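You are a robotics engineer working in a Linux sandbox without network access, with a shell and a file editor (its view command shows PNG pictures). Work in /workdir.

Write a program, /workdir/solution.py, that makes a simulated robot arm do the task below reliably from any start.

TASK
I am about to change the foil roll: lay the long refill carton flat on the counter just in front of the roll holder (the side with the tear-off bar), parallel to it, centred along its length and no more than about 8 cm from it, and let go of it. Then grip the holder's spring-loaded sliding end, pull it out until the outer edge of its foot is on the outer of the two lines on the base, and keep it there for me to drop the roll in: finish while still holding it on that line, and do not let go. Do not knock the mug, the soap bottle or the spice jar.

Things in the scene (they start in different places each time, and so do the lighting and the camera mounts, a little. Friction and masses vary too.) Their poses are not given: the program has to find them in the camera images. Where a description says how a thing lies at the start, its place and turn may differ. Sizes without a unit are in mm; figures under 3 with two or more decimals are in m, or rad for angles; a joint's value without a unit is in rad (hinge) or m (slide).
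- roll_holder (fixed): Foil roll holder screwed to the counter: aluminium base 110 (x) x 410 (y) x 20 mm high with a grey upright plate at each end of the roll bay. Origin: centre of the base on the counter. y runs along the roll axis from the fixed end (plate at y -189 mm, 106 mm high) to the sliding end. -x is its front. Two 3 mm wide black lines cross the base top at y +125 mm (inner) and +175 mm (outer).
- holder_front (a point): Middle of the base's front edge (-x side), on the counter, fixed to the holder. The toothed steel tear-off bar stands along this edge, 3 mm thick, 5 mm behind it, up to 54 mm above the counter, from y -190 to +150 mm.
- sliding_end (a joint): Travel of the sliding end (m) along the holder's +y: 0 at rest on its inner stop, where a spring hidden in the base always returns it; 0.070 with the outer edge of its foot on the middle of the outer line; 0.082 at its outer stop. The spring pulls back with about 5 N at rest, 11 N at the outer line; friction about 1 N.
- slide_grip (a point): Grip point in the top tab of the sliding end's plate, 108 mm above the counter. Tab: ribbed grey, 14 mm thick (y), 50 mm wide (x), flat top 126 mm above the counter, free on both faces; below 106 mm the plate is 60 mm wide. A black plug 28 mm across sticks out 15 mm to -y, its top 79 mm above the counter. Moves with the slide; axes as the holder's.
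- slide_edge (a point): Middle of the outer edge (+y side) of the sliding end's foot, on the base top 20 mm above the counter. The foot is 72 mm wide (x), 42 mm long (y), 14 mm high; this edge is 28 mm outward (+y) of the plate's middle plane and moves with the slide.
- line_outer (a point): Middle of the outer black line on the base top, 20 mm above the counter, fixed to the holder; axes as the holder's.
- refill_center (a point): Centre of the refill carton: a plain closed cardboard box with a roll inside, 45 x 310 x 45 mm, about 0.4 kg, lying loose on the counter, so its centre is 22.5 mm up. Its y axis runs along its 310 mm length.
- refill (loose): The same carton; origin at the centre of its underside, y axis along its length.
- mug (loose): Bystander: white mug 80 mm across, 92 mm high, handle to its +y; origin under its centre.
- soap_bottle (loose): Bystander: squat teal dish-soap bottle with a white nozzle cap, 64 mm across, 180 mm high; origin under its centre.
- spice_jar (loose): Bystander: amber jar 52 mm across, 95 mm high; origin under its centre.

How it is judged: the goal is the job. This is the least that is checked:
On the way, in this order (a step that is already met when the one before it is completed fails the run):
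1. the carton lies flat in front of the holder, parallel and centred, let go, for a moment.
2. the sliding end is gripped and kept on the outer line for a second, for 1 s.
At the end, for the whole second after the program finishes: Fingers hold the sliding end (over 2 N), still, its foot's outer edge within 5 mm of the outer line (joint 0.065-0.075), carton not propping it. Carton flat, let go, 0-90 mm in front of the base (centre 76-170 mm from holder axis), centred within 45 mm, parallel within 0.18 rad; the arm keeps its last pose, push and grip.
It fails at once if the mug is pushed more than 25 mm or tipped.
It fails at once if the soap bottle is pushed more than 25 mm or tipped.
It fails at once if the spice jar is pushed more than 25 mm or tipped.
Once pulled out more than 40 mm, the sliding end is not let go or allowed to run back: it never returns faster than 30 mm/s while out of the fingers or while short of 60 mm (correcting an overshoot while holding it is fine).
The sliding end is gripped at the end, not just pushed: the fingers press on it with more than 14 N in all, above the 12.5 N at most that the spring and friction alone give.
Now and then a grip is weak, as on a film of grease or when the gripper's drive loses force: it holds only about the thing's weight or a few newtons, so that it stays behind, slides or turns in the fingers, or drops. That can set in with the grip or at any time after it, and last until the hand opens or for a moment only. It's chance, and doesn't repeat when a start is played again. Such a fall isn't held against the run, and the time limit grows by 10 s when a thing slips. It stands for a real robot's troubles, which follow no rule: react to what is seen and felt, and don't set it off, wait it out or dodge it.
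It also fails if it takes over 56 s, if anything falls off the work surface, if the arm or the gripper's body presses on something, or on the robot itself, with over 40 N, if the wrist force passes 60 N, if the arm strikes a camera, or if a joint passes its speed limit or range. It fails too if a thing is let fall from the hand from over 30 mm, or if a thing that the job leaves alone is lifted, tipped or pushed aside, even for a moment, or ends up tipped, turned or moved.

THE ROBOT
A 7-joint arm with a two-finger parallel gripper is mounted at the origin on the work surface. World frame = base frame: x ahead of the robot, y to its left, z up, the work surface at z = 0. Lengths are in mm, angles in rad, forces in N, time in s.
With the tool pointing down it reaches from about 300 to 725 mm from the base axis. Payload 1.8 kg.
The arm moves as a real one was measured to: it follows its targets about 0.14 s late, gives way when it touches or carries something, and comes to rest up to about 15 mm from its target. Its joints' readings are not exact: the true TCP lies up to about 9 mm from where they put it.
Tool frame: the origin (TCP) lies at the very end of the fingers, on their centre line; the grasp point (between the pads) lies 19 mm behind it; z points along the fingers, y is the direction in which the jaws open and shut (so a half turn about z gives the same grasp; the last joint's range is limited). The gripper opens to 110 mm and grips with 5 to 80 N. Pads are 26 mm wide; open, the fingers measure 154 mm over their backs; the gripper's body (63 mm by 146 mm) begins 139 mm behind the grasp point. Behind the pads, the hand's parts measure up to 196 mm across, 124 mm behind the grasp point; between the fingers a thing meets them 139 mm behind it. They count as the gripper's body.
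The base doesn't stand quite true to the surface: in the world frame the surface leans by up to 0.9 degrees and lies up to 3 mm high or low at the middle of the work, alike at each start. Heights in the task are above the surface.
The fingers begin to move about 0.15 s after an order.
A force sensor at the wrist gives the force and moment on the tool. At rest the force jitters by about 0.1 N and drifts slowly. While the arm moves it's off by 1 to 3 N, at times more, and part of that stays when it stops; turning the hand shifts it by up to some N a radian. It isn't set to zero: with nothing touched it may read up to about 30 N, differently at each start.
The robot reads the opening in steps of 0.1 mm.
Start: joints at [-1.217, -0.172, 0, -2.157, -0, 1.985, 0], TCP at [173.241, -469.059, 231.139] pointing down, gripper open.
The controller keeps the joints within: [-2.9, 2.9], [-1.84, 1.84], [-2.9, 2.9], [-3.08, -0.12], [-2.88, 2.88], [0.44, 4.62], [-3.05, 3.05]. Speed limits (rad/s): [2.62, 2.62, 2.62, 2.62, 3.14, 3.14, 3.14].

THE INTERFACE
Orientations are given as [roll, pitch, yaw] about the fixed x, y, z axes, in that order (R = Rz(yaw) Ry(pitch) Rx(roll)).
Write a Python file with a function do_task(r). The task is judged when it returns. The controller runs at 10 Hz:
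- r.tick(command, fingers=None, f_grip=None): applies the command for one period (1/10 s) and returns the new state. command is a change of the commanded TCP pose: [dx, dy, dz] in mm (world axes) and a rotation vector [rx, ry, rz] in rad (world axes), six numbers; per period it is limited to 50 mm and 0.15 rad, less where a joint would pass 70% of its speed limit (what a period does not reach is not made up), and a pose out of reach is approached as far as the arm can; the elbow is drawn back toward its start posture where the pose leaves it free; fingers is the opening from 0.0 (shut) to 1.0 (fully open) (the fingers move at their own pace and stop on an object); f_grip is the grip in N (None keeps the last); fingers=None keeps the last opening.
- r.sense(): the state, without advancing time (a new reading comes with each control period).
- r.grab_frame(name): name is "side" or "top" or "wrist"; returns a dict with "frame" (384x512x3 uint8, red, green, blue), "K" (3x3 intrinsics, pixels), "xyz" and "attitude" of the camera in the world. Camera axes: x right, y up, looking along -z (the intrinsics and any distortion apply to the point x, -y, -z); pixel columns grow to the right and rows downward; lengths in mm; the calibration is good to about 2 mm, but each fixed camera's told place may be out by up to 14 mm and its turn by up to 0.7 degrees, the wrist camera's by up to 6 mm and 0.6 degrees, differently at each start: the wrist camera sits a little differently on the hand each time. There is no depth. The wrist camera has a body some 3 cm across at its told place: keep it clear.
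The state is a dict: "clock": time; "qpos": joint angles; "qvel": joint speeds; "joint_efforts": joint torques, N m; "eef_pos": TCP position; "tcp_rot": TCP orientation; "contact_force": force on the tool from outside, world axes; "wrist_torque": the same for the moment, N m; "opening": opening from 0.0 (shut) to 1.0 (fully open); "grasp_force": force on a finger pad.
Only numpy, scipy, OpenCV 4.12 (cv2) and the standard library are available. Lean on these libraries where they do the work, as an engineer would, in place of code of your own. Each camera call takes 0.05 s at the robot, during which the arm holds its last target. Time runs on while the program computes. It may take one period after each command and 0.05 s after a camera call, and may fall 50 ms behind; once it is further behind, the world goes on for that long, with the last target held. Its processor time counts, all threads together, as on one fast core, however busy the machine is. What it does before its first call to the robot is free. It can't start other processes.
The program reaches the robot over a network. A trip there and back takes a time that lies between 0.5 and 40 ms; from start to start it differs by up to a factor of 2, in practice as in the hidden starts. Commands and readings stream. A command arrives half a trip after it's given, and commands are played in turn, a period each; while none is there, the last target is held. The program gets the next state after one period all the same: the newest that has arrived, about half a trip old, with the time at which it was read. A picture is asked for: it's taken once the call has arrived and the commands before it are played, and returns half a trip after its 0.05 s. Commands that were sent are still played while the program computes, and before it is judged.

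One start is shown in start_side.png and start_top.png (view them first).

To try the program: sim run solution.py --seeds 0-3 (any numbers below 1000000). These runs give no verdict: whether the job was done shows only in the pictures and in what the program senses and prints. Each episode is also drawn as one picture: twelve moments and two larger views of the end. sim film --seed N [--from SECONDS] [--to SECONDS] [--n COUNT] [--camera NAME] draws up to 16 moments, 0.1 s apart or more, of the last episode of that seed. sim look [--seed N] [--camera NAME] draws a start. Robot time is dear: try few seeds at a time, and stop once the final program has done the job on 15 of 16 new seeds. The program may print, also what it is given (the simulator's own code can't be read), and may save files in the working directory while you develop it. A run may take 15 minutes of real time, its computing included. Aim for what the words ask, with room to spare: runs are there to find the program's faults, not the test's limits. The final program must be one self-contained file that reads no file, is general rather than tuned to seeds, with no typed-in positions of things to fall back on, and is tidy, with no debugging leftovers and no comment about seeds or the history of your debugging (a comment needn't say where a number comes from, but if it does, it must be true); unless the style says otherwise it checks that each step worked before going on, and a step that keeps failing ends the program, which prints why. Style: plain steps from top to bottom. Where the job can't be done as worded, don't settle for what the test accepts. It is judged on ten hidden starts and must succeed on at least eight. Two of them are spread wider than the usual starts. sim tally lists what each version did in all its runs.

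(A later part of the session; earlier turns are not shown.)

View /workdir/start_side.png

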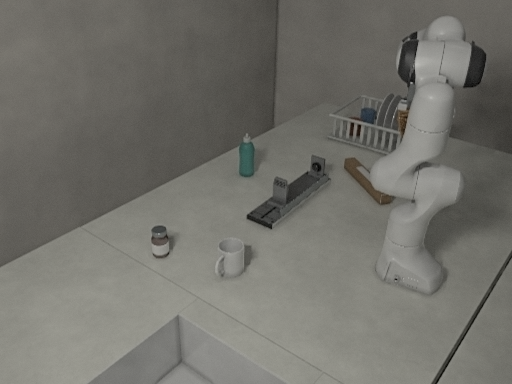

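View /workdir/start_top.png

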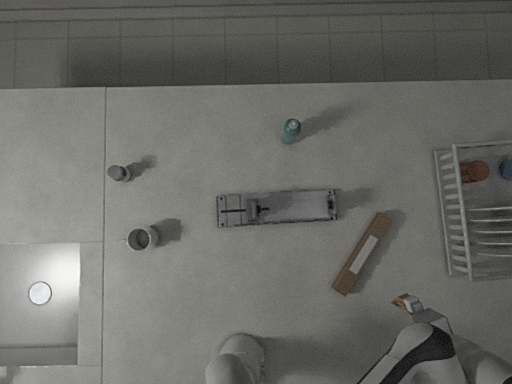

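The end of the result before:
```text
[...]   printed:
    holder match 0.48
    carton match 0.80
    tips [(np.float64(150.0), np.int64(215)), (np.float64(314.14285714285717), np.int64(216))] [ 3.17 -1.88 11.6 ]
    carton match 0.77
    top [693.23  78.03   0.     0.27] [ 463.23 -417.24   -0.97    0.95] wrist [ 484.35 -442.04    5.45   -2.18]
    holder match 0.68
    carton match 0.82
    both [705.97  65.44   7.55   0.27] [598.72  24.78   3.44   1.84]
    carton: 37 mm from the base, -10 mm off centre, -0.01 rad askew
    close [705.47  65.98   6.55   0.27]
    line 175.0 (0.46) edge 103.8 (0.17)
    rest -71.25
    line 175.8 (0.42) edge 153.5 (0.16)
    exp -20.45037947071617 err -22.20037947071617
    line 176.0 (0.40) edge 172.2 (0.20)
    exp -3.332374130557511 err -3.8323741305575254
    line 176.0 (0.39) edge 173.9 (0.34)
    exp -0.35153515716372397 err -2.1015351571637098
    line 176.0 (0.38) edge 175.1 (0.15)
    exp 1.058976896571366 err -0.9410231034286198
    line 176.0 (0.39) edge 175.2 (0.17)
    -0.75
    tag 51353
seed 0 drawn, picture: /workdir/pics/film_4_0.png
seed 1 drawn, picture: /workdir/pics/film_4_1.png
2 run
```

View /workdir/pics/film_4_0.png

```bash
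cd /workdir; cat > t4.py <<'E'
import pickle,sys,numpy as np,cv2
np.set_printoptions(precision=1,suppress=True,linewidth=170,floatmode='fixed')
log,shots=pickle.load(open(f'd/r{sys.argv[1]}.pkl','rb'))
a,b=float(sys.argv[2]),float(sys.argv[3]);f0=log[0][2]['contact_force']
for c,f,s in log:
    if a<=s['clock']<=b:print('%.1f'%s['clock'],c[:3],s['eef_pos'],'rp %.0f %.0f'%((s['tcp_rot'][0]%(2*np.pi)-np.pi)*1e3,s['tcp_rot'][1]*1e3),'F',s['contact_force']-f0,'o %.1f g %.1f'%(s['opening']*110,s['grasp_force']))
E
python t4.py 78521 4 33 | cut -c1-110 | awk 'NR%2==0||NR>200'
python -c "
import pickle,cv2,numpy as np
im=[]
for t in ('78521','51353'):
    l,s=pickle.load(open(f'd/r{t}.pkl','rb'))
    im+=[s[i][1]['frame'][...,::-1] for i in (2,3,4,5,6,-1)]
cv2.imwrite('m.png',np.vstack([np.hstack(im[i*3:i*3+3]) for i in range(4)]))
cv2.imwrite('m2.png',np.vstack([cv2.resize(im[i][130:290,130:350],None,fx=5,fy=5,interpolation=cv2.INTER_CUBIC) for i in (0,5)]))"
```

View /workdir/m.png

View /workdir/m2.png

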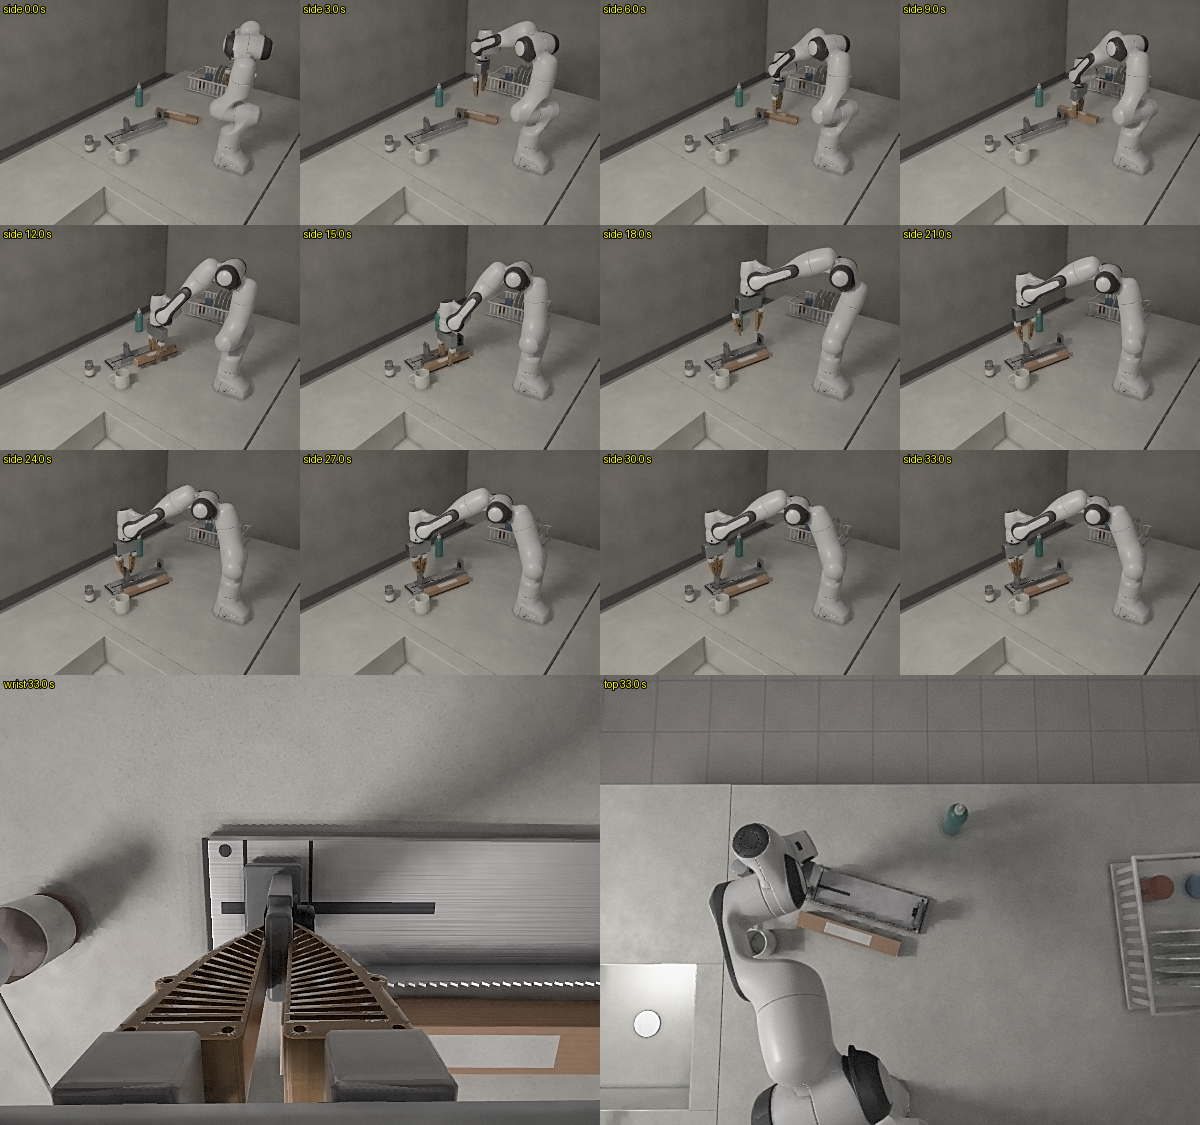

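```text
4.2 [ -0.6   0.0 -16.5] [ 491.5 -228.9  194.3] rp 6 4 F [-1.1 -1.5  1.1] o 68.9 g 0.0
4.3 [ -1.2   0.3 -19.9] [ 492.8 -230.3  162.9] rp 6 3 F [-0.9 -1.7 -0.3] o 68.0 g 0.0
4.5 [ -1.1   0.3 -16.2] [ 490.1 -229.8  120.6] rp 7 5 F [-0.1  0.5 -1.3] o 68.0 g 0.0
4.8 [-0.5  0.2 -7.5] [ 486.7 -228.6   86.1] rp 9 6 F [-2.0 -1.9  0.1] o 68.0 g 0.0
5.0 [0.1 0.0 0.6] [ 485.0 -227.9   69.9] rp 10 7 F [-1.2 -0.6 -0.8] o 68.0 g 0.0
5.2 [ 0.0 -0.0 -0.1] [ 486.5 -228.5   69.2] rp 6 3 F [-2.1 -1.0 -0.3] o 68.0 g 0.0
5.3 [-0.5  0.2 -0.2] [ 487.9 -229.0   69.5] rp 2 1 F [-1.2 -0.6  0.5] o 68.0 g 0.0
5.5 [-0.6  0.2 -0.2] [ 487.8 -229.0   68.7] rp 0 0 F [-1.3 -0.8  0.7] o 68.0 g 0.0
5.8 [-0.4  0.2  0.1] [ 486.8 -228.8   67.4] rp -0 1 F [-1.2 -1.0  0.1] o 68.0 g 0.0
6.0 [-0.2  0.1 -1.2] [ 486.2 -228.9   66.7] rp -1 2 F [-1.0 -0.9  0.2] o 68.0 g 0.0
6.2 [-0.1  0.2 -5.5] [ 485.8 -228.9   65.1] rp -3 1 F [-1.2 -0.8  0.4] o 68.0 g 0.0
6.3 [ 0.1  0.1 -8.1] [ 483.5 -228.0   59.1] rp -6 -3 F [-1.7 -0.9  1.1] o 68.0 g 0.0
6.5 [ 0.6 -0.2 -8.1] [ 481.9 -226.8   46.0] rp -5 -4 F [-2.5 -1.7  0.0] o 68.0 g 0.0
6.8 [ 0.7 -0.3 -5.5] [ 482.2 -226.4   28.9] rp -2 -3 F [-1.2 -1.1  0.2] o 68.0 g 0.0
7.0 [ 0.7 -0.4 -1.2] [ 482.0 -226.0   15.4] rp 2 -0 F [-1.6 -0.8  0.2] o 68.0 g 0.0
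7.2 [0.0 0.0 0.0] [ 481.7 -225.9   11.1] rp 3 1 F [-1.5 -0.6 -0.1] o 68.0 g 0.0
7.3 [0.0 0.0 0.0] [ 481.9 -226.1   11.1] rp 2 1 F [-1.1 -0.5  0.3] o 63.3 g 0.0
7.5 [0.0 0.0 0.0] [ 482.1 -226.7   11.2] rp -1 2 F [-1.5 -0.6  0.7] o 43.0 g 40.0
7.8 [ 0.5 -0.2  6.4] [ 482.2 -226.8   11.3] rp -1 2 F [-1.7 -0.5 -1.7] o 43.0 g 40.0
8.0 [ 0.4 -0.1  7.0] [ 483.7 -227.8   13.2] rp -2 2 F [-1.7 -0.5 -3.1] o 43.0 g 40.0
8.2 [-0.3  0.3  0.9] [ 486.9 -229.8   21.5] rp -3 3 F [-1.9 -1.3 -2.8] o 43.0 g 40.0
8.3 [-1.9  1.5  0.9] [ 487.7 -230.6   27.7] rp -5 2 F [-1.9 -1.5 -2.2] o 43.0 g 40.0
8.6 [-3.3  2.6  0.9] [ 486.9 -229.8   29.7] rp -5 5 F [-1.1 -1.1 -3.2] o 43.0 g 40.0
8.8 [-4.5  3.6  0.9] [ 482.9 -226.4   30.7] rp -4 7 F [-0.1 -0.7 -2.6] o 43.0 g 40.0
8.9 [-5.1  4.3  0.7] [ 473.1 -219.7   32.2] rp -3 13 F [-2.8 -1.7 -3.4] o 43.0 g 40.0
9.2 [-5.0  4.8  0.4] [ 460.9 -211.0   34.5] rp -4 19 F [-0.6 -0.8 -2.4] o 43.0 g 40.0
9.3 [-4.6  5.3  0.1] [ 449.8 -201.7   36.1] rp -7 18 F [-0.6 -0.7 -2.9] o 43.0 g 40.0
9.6 [-4.4  5.9 -0.0] [ 439.8 -191.4   36.4] rp -9 13 F [-0.6 -0.5 -3.4] o 43.0 g 40.0
9.8 [-3.8  6.6 -0.0] [ 430.2 -180.3   36.3] rp -11 9 F [-1.1 -1.1 -2.8] o 43.0 g 40.0
9.9 [-3.2  7.3 -0.0] [ 422.1 -167.5   36.4] rp -11 5 F [-1.4  0.3 -3.5] o 43.0 g 40.0
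10.2 [-2.2  8.0 -0.0] [ 415.7 -152.3   36.6] rp -11 2 F [-0.7  1.2 -3.9] o 43.0 g 40.0
10.3 [-1.3  8.6 -0.1] [ 411.0 -135.7   36.9] rp -11 -2 F [-0.5 -1.5 -3.7] o 43.0 g 40.0
10.6 [-0.1  9.5 -0.1] [ 408.3 -117.9   37.1] rp -11 -5 F [ 0.3 -0.6 -2.1] o 43.0 g 40.0
10.8 [ 1.1 10.5 -0.1] [407.8 -98.6  37.2] rp -10 -8 F [-0.5 -1.8 -1.5] o 43.0 g 40.0
10.9 [ 2.5 11.7 -0.2] [409.9 -77.2  37.2] rp -8 -10 F [ 1.1 -1.3 -3.0] o 43.0 g 40.0
11.2 [ 3.8 12.8 -0.2] [414.0 -53.8  37.2] rp -5 -13 F [-0.8 -0.2 -3.5] o 43.0 g 40.0
11.3 [ 5.3 13.7 -0.1] [417.7 -28.8  37.3] rp 1 -16 F [-0.6 -0.9 -2.7] o 43.0 g 40.0
11.6 [ 6.7 14.0 -0.3] [425.0  -2.8  40.7] rp 13 -18 F [-0.4 -0.7 -3.2] o 43.0 g 40.0
11.8 [ 6.7 13.4 -0.9] [438.4  25.1  44.6] rp 27 -9 F [ 0.7 -2.1 -2.2] o 43.0 g 40.0
11.9 [ 5.6 11.1 -0.9] [451.4  53.8  43.5] rp 21 6 F [ 2.2 -1.1 -3.4] o 43.0 g 40.0
12.2 [ 4.4  8.2 -0.9] [463.0  77.2  40.3] rp 9 11 F [ 1.7 -0.6 -3.1] o 43.0 g 40.0
12.3 [ 2.8  5.1 -0.4] [472.3  95.4  37.5] rp 1 11 F [ 1.3  0.5 -3.3] o 43.0 g 40.0
12.6 [ 1.2  2.0 -0.0] [478.5 106.7  35.8] rp -3 10 F [ 0.5  0.5 -2.3] o 43.0 g 40.0
12.8 [ 0.1 -0.3  0.2] [481.8 110.8  35.1] rp -5 7 F [ 0.1 -0.4 -2.5] o 43.0 g 40.0
12.9 [-0.1  0.1  0.3] [482.5 110.2  35.0] rp -4 3 F [ 0.3 -0.7 -2.7] o 43.0 g 40.0
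13.2 [-0.1  0.2 -1.3] [482.5 110.0  34.9] rp -3 1 F [ 0.8 -0.6 -2.8] o 43.0 g 40.0
13.3 [-0.1  0.2 -2.8] [481.9 110.4  34.0] rp -3 -2 F [ 0.8 -0.5 -2.4] o 43.0 g 40.0
13.6 [ 0.2  0.2 -3.6] [480.0 110.2  29.9] rp -8 -6 F [ 0.2  0.0 -2.6] o 43.0 g 40.0
13.8 [ 0.3  0.2 -3.6] [481.2 110.5  23.1] rp -7 -5 F [ 0.3 -0.1 -2.5] o 43.0 g 40.0
13.9 [-0.0  0.1 -2.8] [482.7 111.0  15.4] rp -5 -3 F [-0.5 -0.5 -2.5] o 43.0 g 40.0
14.2 [-0.2 -0.0 -1.3] [483.6 111.4  10.3] rp -4 -2 F [-0.7 -0.1  2.6] o 42.8 g 40.0
14.3 [0.0 0.0 0.0] [484.8 111.5  10.4] rp -0 -2 F [-0.2 -0.4 -0.2] o 42.8 g 40.0
14.6 [0.0 0.0 0.0] [485.0 111.5  10.4] rp 1 -3 F [ 0.4 -0.3 -0.2] o 47.7 g 0.0
14.8 [0.0 0.0 0.0] [486.8 111.3  10.7] rp 6 -2 F [ 0.3 -0.5  0.0] o 67.7 g 0.0
14.9 [-0.7  0.0  1.8] [486.9 110.9  10.6] rp 7 -3 F [ 0.4 -0.4 -0.2] o 68.0 g 0.0
15.2 [-0.7  0.1 11.2] [487.1 110.8  10.8] rp 7 -3 F [-0.1 -0.1 -0.6] o 68.0 g 0.0
15.3 [-0.8  0.1 18.1] [487.6 109.5  22.5] rp 7 -9 F [ 0.9 -1.1 -2.3] o 68.0 g 0.0
15.6 [-0.9  0.4 18.4] [488.8 108.1  57.9] rp 8 -15 F [ 0.4 -1.7 -1.1] o 68.0 g 0.0
15.8 [-0.9  0.4 12.3] [488.0 108.6  99.7] rp 14 -13 F [ 2.2 -0.9  0.5] o 68.0 g 0.0
15.9 [-0.7  0.3  2.2] [485.3 109.2 127.5] rp 16 -8 F [0.7 0.1 0.7] o 68.0 g 0.0
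16.1 [-0.5  0.3  1.7] [483.1 109.3 134.0] rp 13 -5 F [ 1.0 -0.3 -0.3] o 72.7 g 0.0
16.4 [-0.3  0.4  4.4] [480.9 109.4 134.2] rp 5 -6 F [ 0.6 -0.9 -0.4] o 109.0 g 0.0
16.6 [-0.3  0.4  6.8] [480.8 110.0 140.2] rp -3 -6 F [-0.2 -0.1 -0.7] o 109.9 g 0.0
16.8 [-0.6  0.3  8.2] [481.1 110.8 153.7] rp -7 -4 F [-0.1  0.0  0.1] o 110.0 g 0.0
16.9 [-0.7  0.3  8.4] [480.1 111.7 170.9] rp -8 -2 F [ 0.3 -1.0 -0.3] o 110.0 g 0.0
17.1 [-0.7  0.2  7.9] [478.5 112.9 188.5] rp -8 2 F [-0.7  1.1  1.3] o 110.0 g 0.0
17.4 [-0.5  0.0  6.9] [476.9 114.2 204.6] rp -6 6 F [-0.7 -0.3 -1.0] o 110.0 g 0.0
17.6 [-0.4 -0.2  5.3] [475.7 115.4 218.3] rp -3 9 F [-0.6  1.1 -1.5] o 110.0 g 0.0
17.8 [-0.2 -0.4  3.2] [474.9 116.4 228.9] rp 1 10 F [-1.1 -0.3 -0.1] o 110.0 g 0.0
17.9 [-0.0 -0.5  0.8] [474.6 116.9 235.2] rp 4 9 F [-1.2  0.9  0.8] o 110.0 g 0.0
18.1 [-0.0 -0.9  0.3] [474.5 116.9 237.2] rp 6 7 F [-1.2 -0.3 -0.2] o 110.0 g 0.0
18.5 [ 2.3  0.2 -1.4] [474.6 117.0 237.7] rp 6 6 F [-1.0 -0.6 -0.2] o 110.0 g 0.0
18.7 [11.0  3.0 -7.0] [474.8 117.0 237.6] rp 6 6 F [-1.7 -0.3  0.2] o 71.4 g 0.0
18.9 [ 17.6   5.3 -11.4] [487.6 120.0 231.3] rp 11 -4 F [-1.8  0.5  1.1] o 50.3 g 0.0
19.1 [ 18.8   6.1 -12.4] [518.8 128.0 211.1] rp 10 -8 F [-2.8 -0.7 -1.2] o 50.0 g 0.0
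19.3 [ 15.2   5.1 -10.0] [556.1 139.3 183.5] rp 2 -2 F [-2.3 -0.2 -0.7] o 50.0 g 0.0
19.5 [ 7.8  2.6 -4.5] [588.0 149.9 159.5] rp -5 5 F [-1.4 -0.5 -0.9] o 50.0 g 0.0
19.7 [1.3 0.5 0.8] [607.7 156.0 147.3] rp -6 6 F [-0.8  0.5 -1.4] o 50.0 g 0.0
19.9 [0.1 0.2 0.8] [615.2 158.0 148.3] rp -2 -1 F [-2.1 -0.7 -0.2] o 50.0 g 0.0
20.1 [-1.1 -0.1 -0.1] [617.8 158.8 151.0] rp 1 -6 F [-1.2 -0.2 -0.0] o 50.0 g 0.0
20.3 [-1.2 -0.2 -0.3] [617.6 158.9 151.0] rp 0 -6 F [-1.2 -0.4  0.1] o 50.0 g 0.0
20.5 [-1.1 -0.2 -0.3] [616.8 158.7 150.8] rp -1 -4 F [-1.1 -0.3 -0.0] o 50.0 g 0.0
20.7 [-0.9 -0.2 -0.2] [616.2 158.6 150.6] rp -2 -2 F [-0.7 -0.5 -0.1] o 50.0 g 0.0
20.9 [-0.8 -0.1 -0.2] [615.9 158.5 150.5] rp -2 -1 F [-1.0 -0.4  0.1] o 50.0 g 0.0
21.1 [-0.7 -0.1 -0.2] [615.6 158.4 150.2] rp -3 -0 F [-0.8 -0.6  0.1] o 50.0 g 0.0
21.4 [-0.5 -0.1 -1.9] [614.2 158.0 148.8] rp -4 2 F [-1.0 -0.3  0.3] o 50.0 g 0.0
21.6 [-0.5 -0.3 -4.4] [611.4 157.3 145.7] rp -7 7 F [-1.9  0.3  0.5] o 50.0 g 0.0
21.8 [ 0.4  0.1 -1.7] [609.0 156.6 139.1] rp -8 8 F [-1.1  0.6 -0.1] o 50.0 g 0.0
21.9 [ 0.6  0.1 -7.3] [608.9 156.6 134.1] rp -5 4 F [-0.8  0.0  0.6] o 50.0 g 0.0
22.1 [ 0.6  0.1 -8.6] [608.3 156.3 124.3] rp -2 -2 F [-1.2 -0.2 -0.2] o 50.0 g 0.0
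22.4 [ 0.8  0.2 -4.9] [607.8 156.1 107.9] rp -2 -2 F [-1.5  0.6 -0.5] o 50.0 g 0.0
22.6 [ 0.9  0.3 -0.8] [608.6 156.2  95.5] rp -4 0 F [-1.2 -0.5 -0.9] o 50.0 g 0.0
22.8 [ 0.7  0.2 -0.4] [609.2 156.3  92.9] rp -4 -0 F [-1.1 -0.2  0.0] o 50.0 g 0.0
22.9 [ 0.5  0.2 -0.4] [609.9 156.5  93.1] rp -3 -2 F [-1.2 -0.1  0.1] o 50.0 g 0.0
23.1 [ 0.4  0.2 -0.4] [610.2 156.5  93.0] rp -3 -3 F [-1.1 -0.2  0.1] o 50.0 g 0.0
23.4 [ 0.4  0.2 -0.3] [610.3 156.6  92.3] rp -3 -2 F [-0.9 -0.1  0.1] o 50.0 g 0.0
23.6 [ 0.4  0.2 -0.0] [610.2 156.5  91.2] rp -3 -2 F [-0.9 -0.2  0.2] o 50.0 g 0.0
23.8 [0.4 0.2 0.2] [610.2 156.5  90.8] rp -3 -2 F [-1.4 -0.2  0.1] o 50.0 g 0.0
23.9 [0.4 0.2 0.2] [610.4 156.3  90.9] rp -3 -2 F [-0.7 -0.4 -0.0] o 50.0 g 0.0
24.1 [0.0 0.0 0.0] [611.3 156.2  91.4] rp -2 -3 F [-1.0 -0.3  0.3] o 50.0 g 0.0
24.2 [0.0 0.0 0.0] [611.6 156.2  91.5] rp -2 -3 F [-0.8 -0.3  0.2] o 45.3 g 0.0
24.4 [0.0 0.0 0.0] [611.6 156.0  91.4] rp -2 -3 F [-3.2 -5.1  1.9] o 12.7 g 28.7
24.4 [0.0 0.0 0.0] [611.3 154.5  91.4] rp -3 -0 F [-4.1 -1.1  2.3] o 12.1 g 40.0
24.6 [0.0 0.0 0.0] [611.3 154.5  91.4] rp -2 -0 F [-3.7 -1.8  2.3] o 12.1 g 40.0
24.7 [0.1 0.5 0.0] [611.3 154.5  91.4] rp -2 -0 F [-3.9 -1.8  2.4] o 12.1 g 40.0
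24.8 [0.4 1.4 0.0] [611.3 154.5  91.4] rp -2 -0 F [-4.0 -2.1  2.5] o 12.1 g 40.0
24.9 [0.6 2.2 0.0] [611.3 154.6  91.4] rp -2 -0 F [-3.7 -2.6  2.5] o 12.1 g 40.0
25.0 [0.9 3.0 0.0] [611.3 154.7  91.4] rp -2 -0 F [-3.4 -3.3  1.7] o 12.1 g 40.0
25.1 [1.1 3.8 0.0] [611.3 154.8  91.5] rp -2 -0 F [-3.6 -5.0  1.4] o 12.1 g 40.0
25.2 [1.3 4.4 0.0] [611.3 154.9  91.5] rp -3 2 F [-3.6 -6.1  1.8] o 12.1 g 40.0
25.3 [1.4 4.9 0.0] [611.6 156.2  91.5] rp -4 4 F [-4.1 -6.4  1.6] o 12.1 g 40.0
25.4 [1.5 5.2 0.0] [612.4 158.9  91.5] rp -4 5 F [-4.2 -5.9  1.4] o 12.1 g 40.0
25.5 [1.6 5.5 0.0] [613.4 162.6  91.5] rp -3 7 F [-4.0 -7.3  1.0] o 12.2 g 40.0
25.6 [1.6 5.6 0.0] [614.5 166.6  91.5] rp -2 10 F [-4.2 -7.5  1.5] o 12.2 g 40.0
25.7 [1.6 5.5 0.0] [615.7 170.9  91.5] rp -2 11 F [-5.6 -7.1  1.7] o 12.2 g 40.0
25.8 [1.5 5.2 0.0] [617.0 175.6  91.5] rp -2 13 F [-5.3 -8.2  1.8] o 12.2 g 40.0
25.9 [1.4 4.9 0.0] [618.4 180.3  91.5] rp -3 13 F [-4.8 -8.2  1.7] o 12.2 g 40.0
26.0 [1.3 4.4 0.0] [619.7 184.7  91.5] rp -3 14 F [-5.4 -8.9  2.4] o 12.2 g 40.0
26.1 [1.1 3.8 0.0] [620.8 188.7  91.4] rp -4 16 F [-4.8 -9.4  2.4] o 12.2 g 40.0
26.2 [0.9 3.0 0.0] [621.8 192.1  91.4] rp -5 16 F [-5.8 -8.7  1.7] o 12.2 g 40.0
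26.3 [0.6 2.2 0.0] [622.6 195.0  91.4] rp -6 17 F [-5.6 -9.4  2.1] o 12.2 g 40.0
26.4 [0.4 1.4 0.0] [623.2 197.3  91.4] rp -7 18 F [-5.4 -9.7  2.4] o 12.2 g 40.0
26.5 [0.1 0.5 0.0] [623.7 198.9  91.4] rp -7 18 F [-6.0 -8.9  2.5] o 12.2 g 40.0
26.6 [0.0 0.0 0.0] [624.0 199.9  91.4] rp -7 19 F [-6.2 -9.2  2.6] o 12.2 g 40.0
26.7 [0.0 0.0 0.0] [624.0 200.2  91.4] rp -8 19 F [-6.0 -9.3  2.4] o 12.2 g 40.0
26.8 [0.0 0.0 0.0] [624.0 200.2  91.4] rp -8 19 F [-5.9 -9.4  2.4] o 12.2 g 40.0
26.9 [0.0 0.0 0.0] [624.0 200.2  91.4] rp -8 19 F [-6.0 -9.4  2.3] o 12.2 g 40.0
27.1 [0.0 0.2 0.0] [624.0 200.2  91.4] rp -8 19 F [-6.2 -9.5  2.4] o 12.2 g 40.0
27.2 [0.1 0.5 0.0] [624.0 200.2  91.4] rp -8 19 F [-6.0 -9.5  2.4] o 12.2 g 40.0
27.3 [0.2 0.8 0.0] [624.1 200.3  91.4] rp -8 19 F [-6.0 -9.5  2.1] o 12.2 g 40.0
27.4 [0.3 1.0 0.0] [624.2 200.7  91.4] rp -8 20 F [-6.1 -9.6  2.1] o 12.2 g 40.0
27.5 [0.4 1.3 0.0] [624.4 201.4  91.4] rp -8 20 F [-6.1 -9.5  2.7] o 12.2 g 40.0
27.6 [0.4 1.5 0.0] [624.7 202.4  91.4] rp -8 20 F [-5.9 -9.5  2.5] o 12.2 g 40.0
27.7 [0.5 1.6 0.0] [625.0 203.6  91.4] rp -8 20 F [ -6.1 -10.0   1.8] o 12.2 g 40.0
27.8 [0.5 1.8 0.0] [625.4 204.9  91.4] rp -8 20 F [-6.1 -9.5  2.6] o 12.2 g 40.0
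27.9 [0.5 1.8 0.0] [625.7 206.3  91.4] rp -9 20 F [ -6.1 -10.2   2.2] o 12.2 g 40.1
28.0 [0.5 1.9 0.0] [626.2 207.7  91.4] rp -10 20 F [ -6.3 -10.4   2.3] o 12.4 g 40.1
28.1 [0.5 1.8 0.0] [626.6 209.3  91.4] rp -10 21 F [ -5.6 -10.4   2.6] o 12.4 g 40.1
28.2 [0.5 1.8 0.0] [627.0 210.8  91.4] rp -11 21 F [ -6.4 -10.4   2.2] o 12.4 g 40.1
28.3 [0.5 1.6 0.0] [627.5 212.3  91.4] rp -11 21 F [ -6.7 -10.5   2.5] o 12.4 g 40.1
28.4 [0.4 1.5 0.0] [627.9 213.7  91.4] rp -12 21 F [ -6.1 -10.7   2.7] o 12.4 g 40.1
28.5 [0.4 1.3 0.0] [628.2 215.1  91.4] rp -12 22 F [ -6.7 -10.9   2.5] o 12.4 g 40.1
28.6 [0.3 1.0 0.0] [628.6 216.2  91.4] rp -13 22 F [ -6.1 -10.9   2.2] o 12.4 g 40.1
28.7 [0.2 0.8 0.0] [628.9 217.3  91.4] rp -13 22 F [ -6.4 -10.8   2.6] o 12.4 g 40.1
28.8 [0.1 0.5 0.0] [629.1 218.1  91.4] rp -13 23 F [ -6.8 -10.9   2.9] o 12.4 g 40.1
28.9 [0.0 0.2 0.0] [629.3 218.6  91.4] rp -13 23 F [ -6.9 -11.1   2.7] o 12.4 g 40.1
29.0 [0.0 0.0 0.0] [629.4 219.0  91.4] rp -13 23 F [ -6.5 -10.8   2.7] o 12.4 g 40.1
29.1 [0.0 0.0 0.0] [629.4 219.1  91.4] rp -13 23 F [ -6.8 -10.9   2.8] o 12.4 g 40.1
29.2 [0.0 0.0 0.0] [629.4 219.1  91.4] rp -13 23 F [ -7.0 -10.9   2.7] o 12.4 g 40.1
29.3 [0.0 0.0 0.0] [629.4 219.1  91.4] rp -13 23 F [ -6.7 -11.1   2.5] o 12.4 g 40.1
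29.4 [0.3 0.9 0.0] [629.4 219.1  91.4] rp -13 23 F [ -6.9 -10.9   2.6] o 12.4 g 40.1
29.6 [0.5 1.8 0.0] [629.5 219.4  91.4] rp -13 23 F [ -6.7 -10.9   2.3] o 12.4 g 40.1
29.6 [0.3 0.9 0.0] [629.7 220.2  91.4] rp -14 23 F [ -6.6 -11.1   2.0] o 12.4 g 40.1
29.8 [0.0 0.0 0.0] [630.0 221.3  91.4] rp -14 23 F [ -6.5 -10.6   2.8] o 12.4 g 40.1
29.9 [0.0 0.0 0.0] [630.2 222.0  91.4] rp -14 23 F [ -6.4 -10.7   2.4] o 12.4 g 40.1
29.9 [0.0 0.0 0.0] [630.3 222.3  91.4] rp -14 23 F [ -6.8 -11.0   2.5] o 12.4 g 40.1
30.1 [0.0 0.0 0.0] [630.3 222.3  91.4] rp -14 24 F [ -6.7 -10.8   2.6] o 12.4 g 40.1
30.2 [0.0 0.0 0.0] [630.3 222.3  91.4] rp -14 24 F [ -6.7 -11.3   2.9] o 12.4 g 40.1
30.3 [0.0 0.0 0.0] [630.3 222.3  91.4] rp -14 24 F [ -6.8 -11.1   2.7] o 12.4 g 40.1
30.4 [0.0 0.0 0.0] [630.3 222.3  91.4] rp -14 24 F [ -6.7 -11.1   2.7] o 12.4 g 40.1
30.5 [0.0 0.0 0.0] [630.3 222.3  91.4] rp -14 24 F [ -6.6 -11.2   2.7] o 12.4 g 40.1
30.6 [0.0 0.0 0.0] [630.3 222.3  91.4] rp -14 24 F [ -6.8 -11.0   3.0] o 12.4 g 40.1
30.7 [0.0 0.0 0.0] [630.3 222.3  91.4] rp -14 24 F [ -6.9 -10.9   2.7] o 12.4 g 40.1
30.8 [0.0 0.0 0.0] [630.3 222.3  91.4] rp -14 24 F [ -6.8 -11.2   2.7] o 12.4 g 40.1
30.9 [0.0 0.0 0.0] [630.3 222.3  91.4] rp -14 24 F [ -6.7 -11.1   2.7] o 12.4 g 40.1
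31.0 [0.0 0.0 0.0] [630.3 222.3  91.4] rp -14 24 F [ -6.7 -11.1   2.7] o 12.4 g 40.1
31.1 [0.0 0.0 0.0] [630.3 222.3  91.4] rp -14 24 F [ -6.7 -11.2   2.5] o 12.4 g 40.1
31.2 [0.0 0.0 0.0] [630.3 222.3  91.4] rp -14 24 F [ -6.7 -11.1   2.9] o 12.4 g 40.1
31.3 [0.0 0.0 0.0] [630.3 222.3  91.4] rp -14 24 F [ -6.7 -11.0   2.8] o 12.4 g 40.1
31.4 [0.0 0.0 0.0] [630.3 222.3  91.4] rp -14 24 F [ -6.6 -11.1   2.8] o 12.4 g 40.1
31.5 [0.0 0.0 0.0] [630.3 222.3  91.4] rp -14 24 F [ -6.7 -11.2   2.7] o 12.4 g 40.1
31.6 [0.0 0.0 0.0] [630.3 222.3  91.4] rp -14 23 F [ -6.7 -11.2   2.8] o 12.4 g 40.1
```

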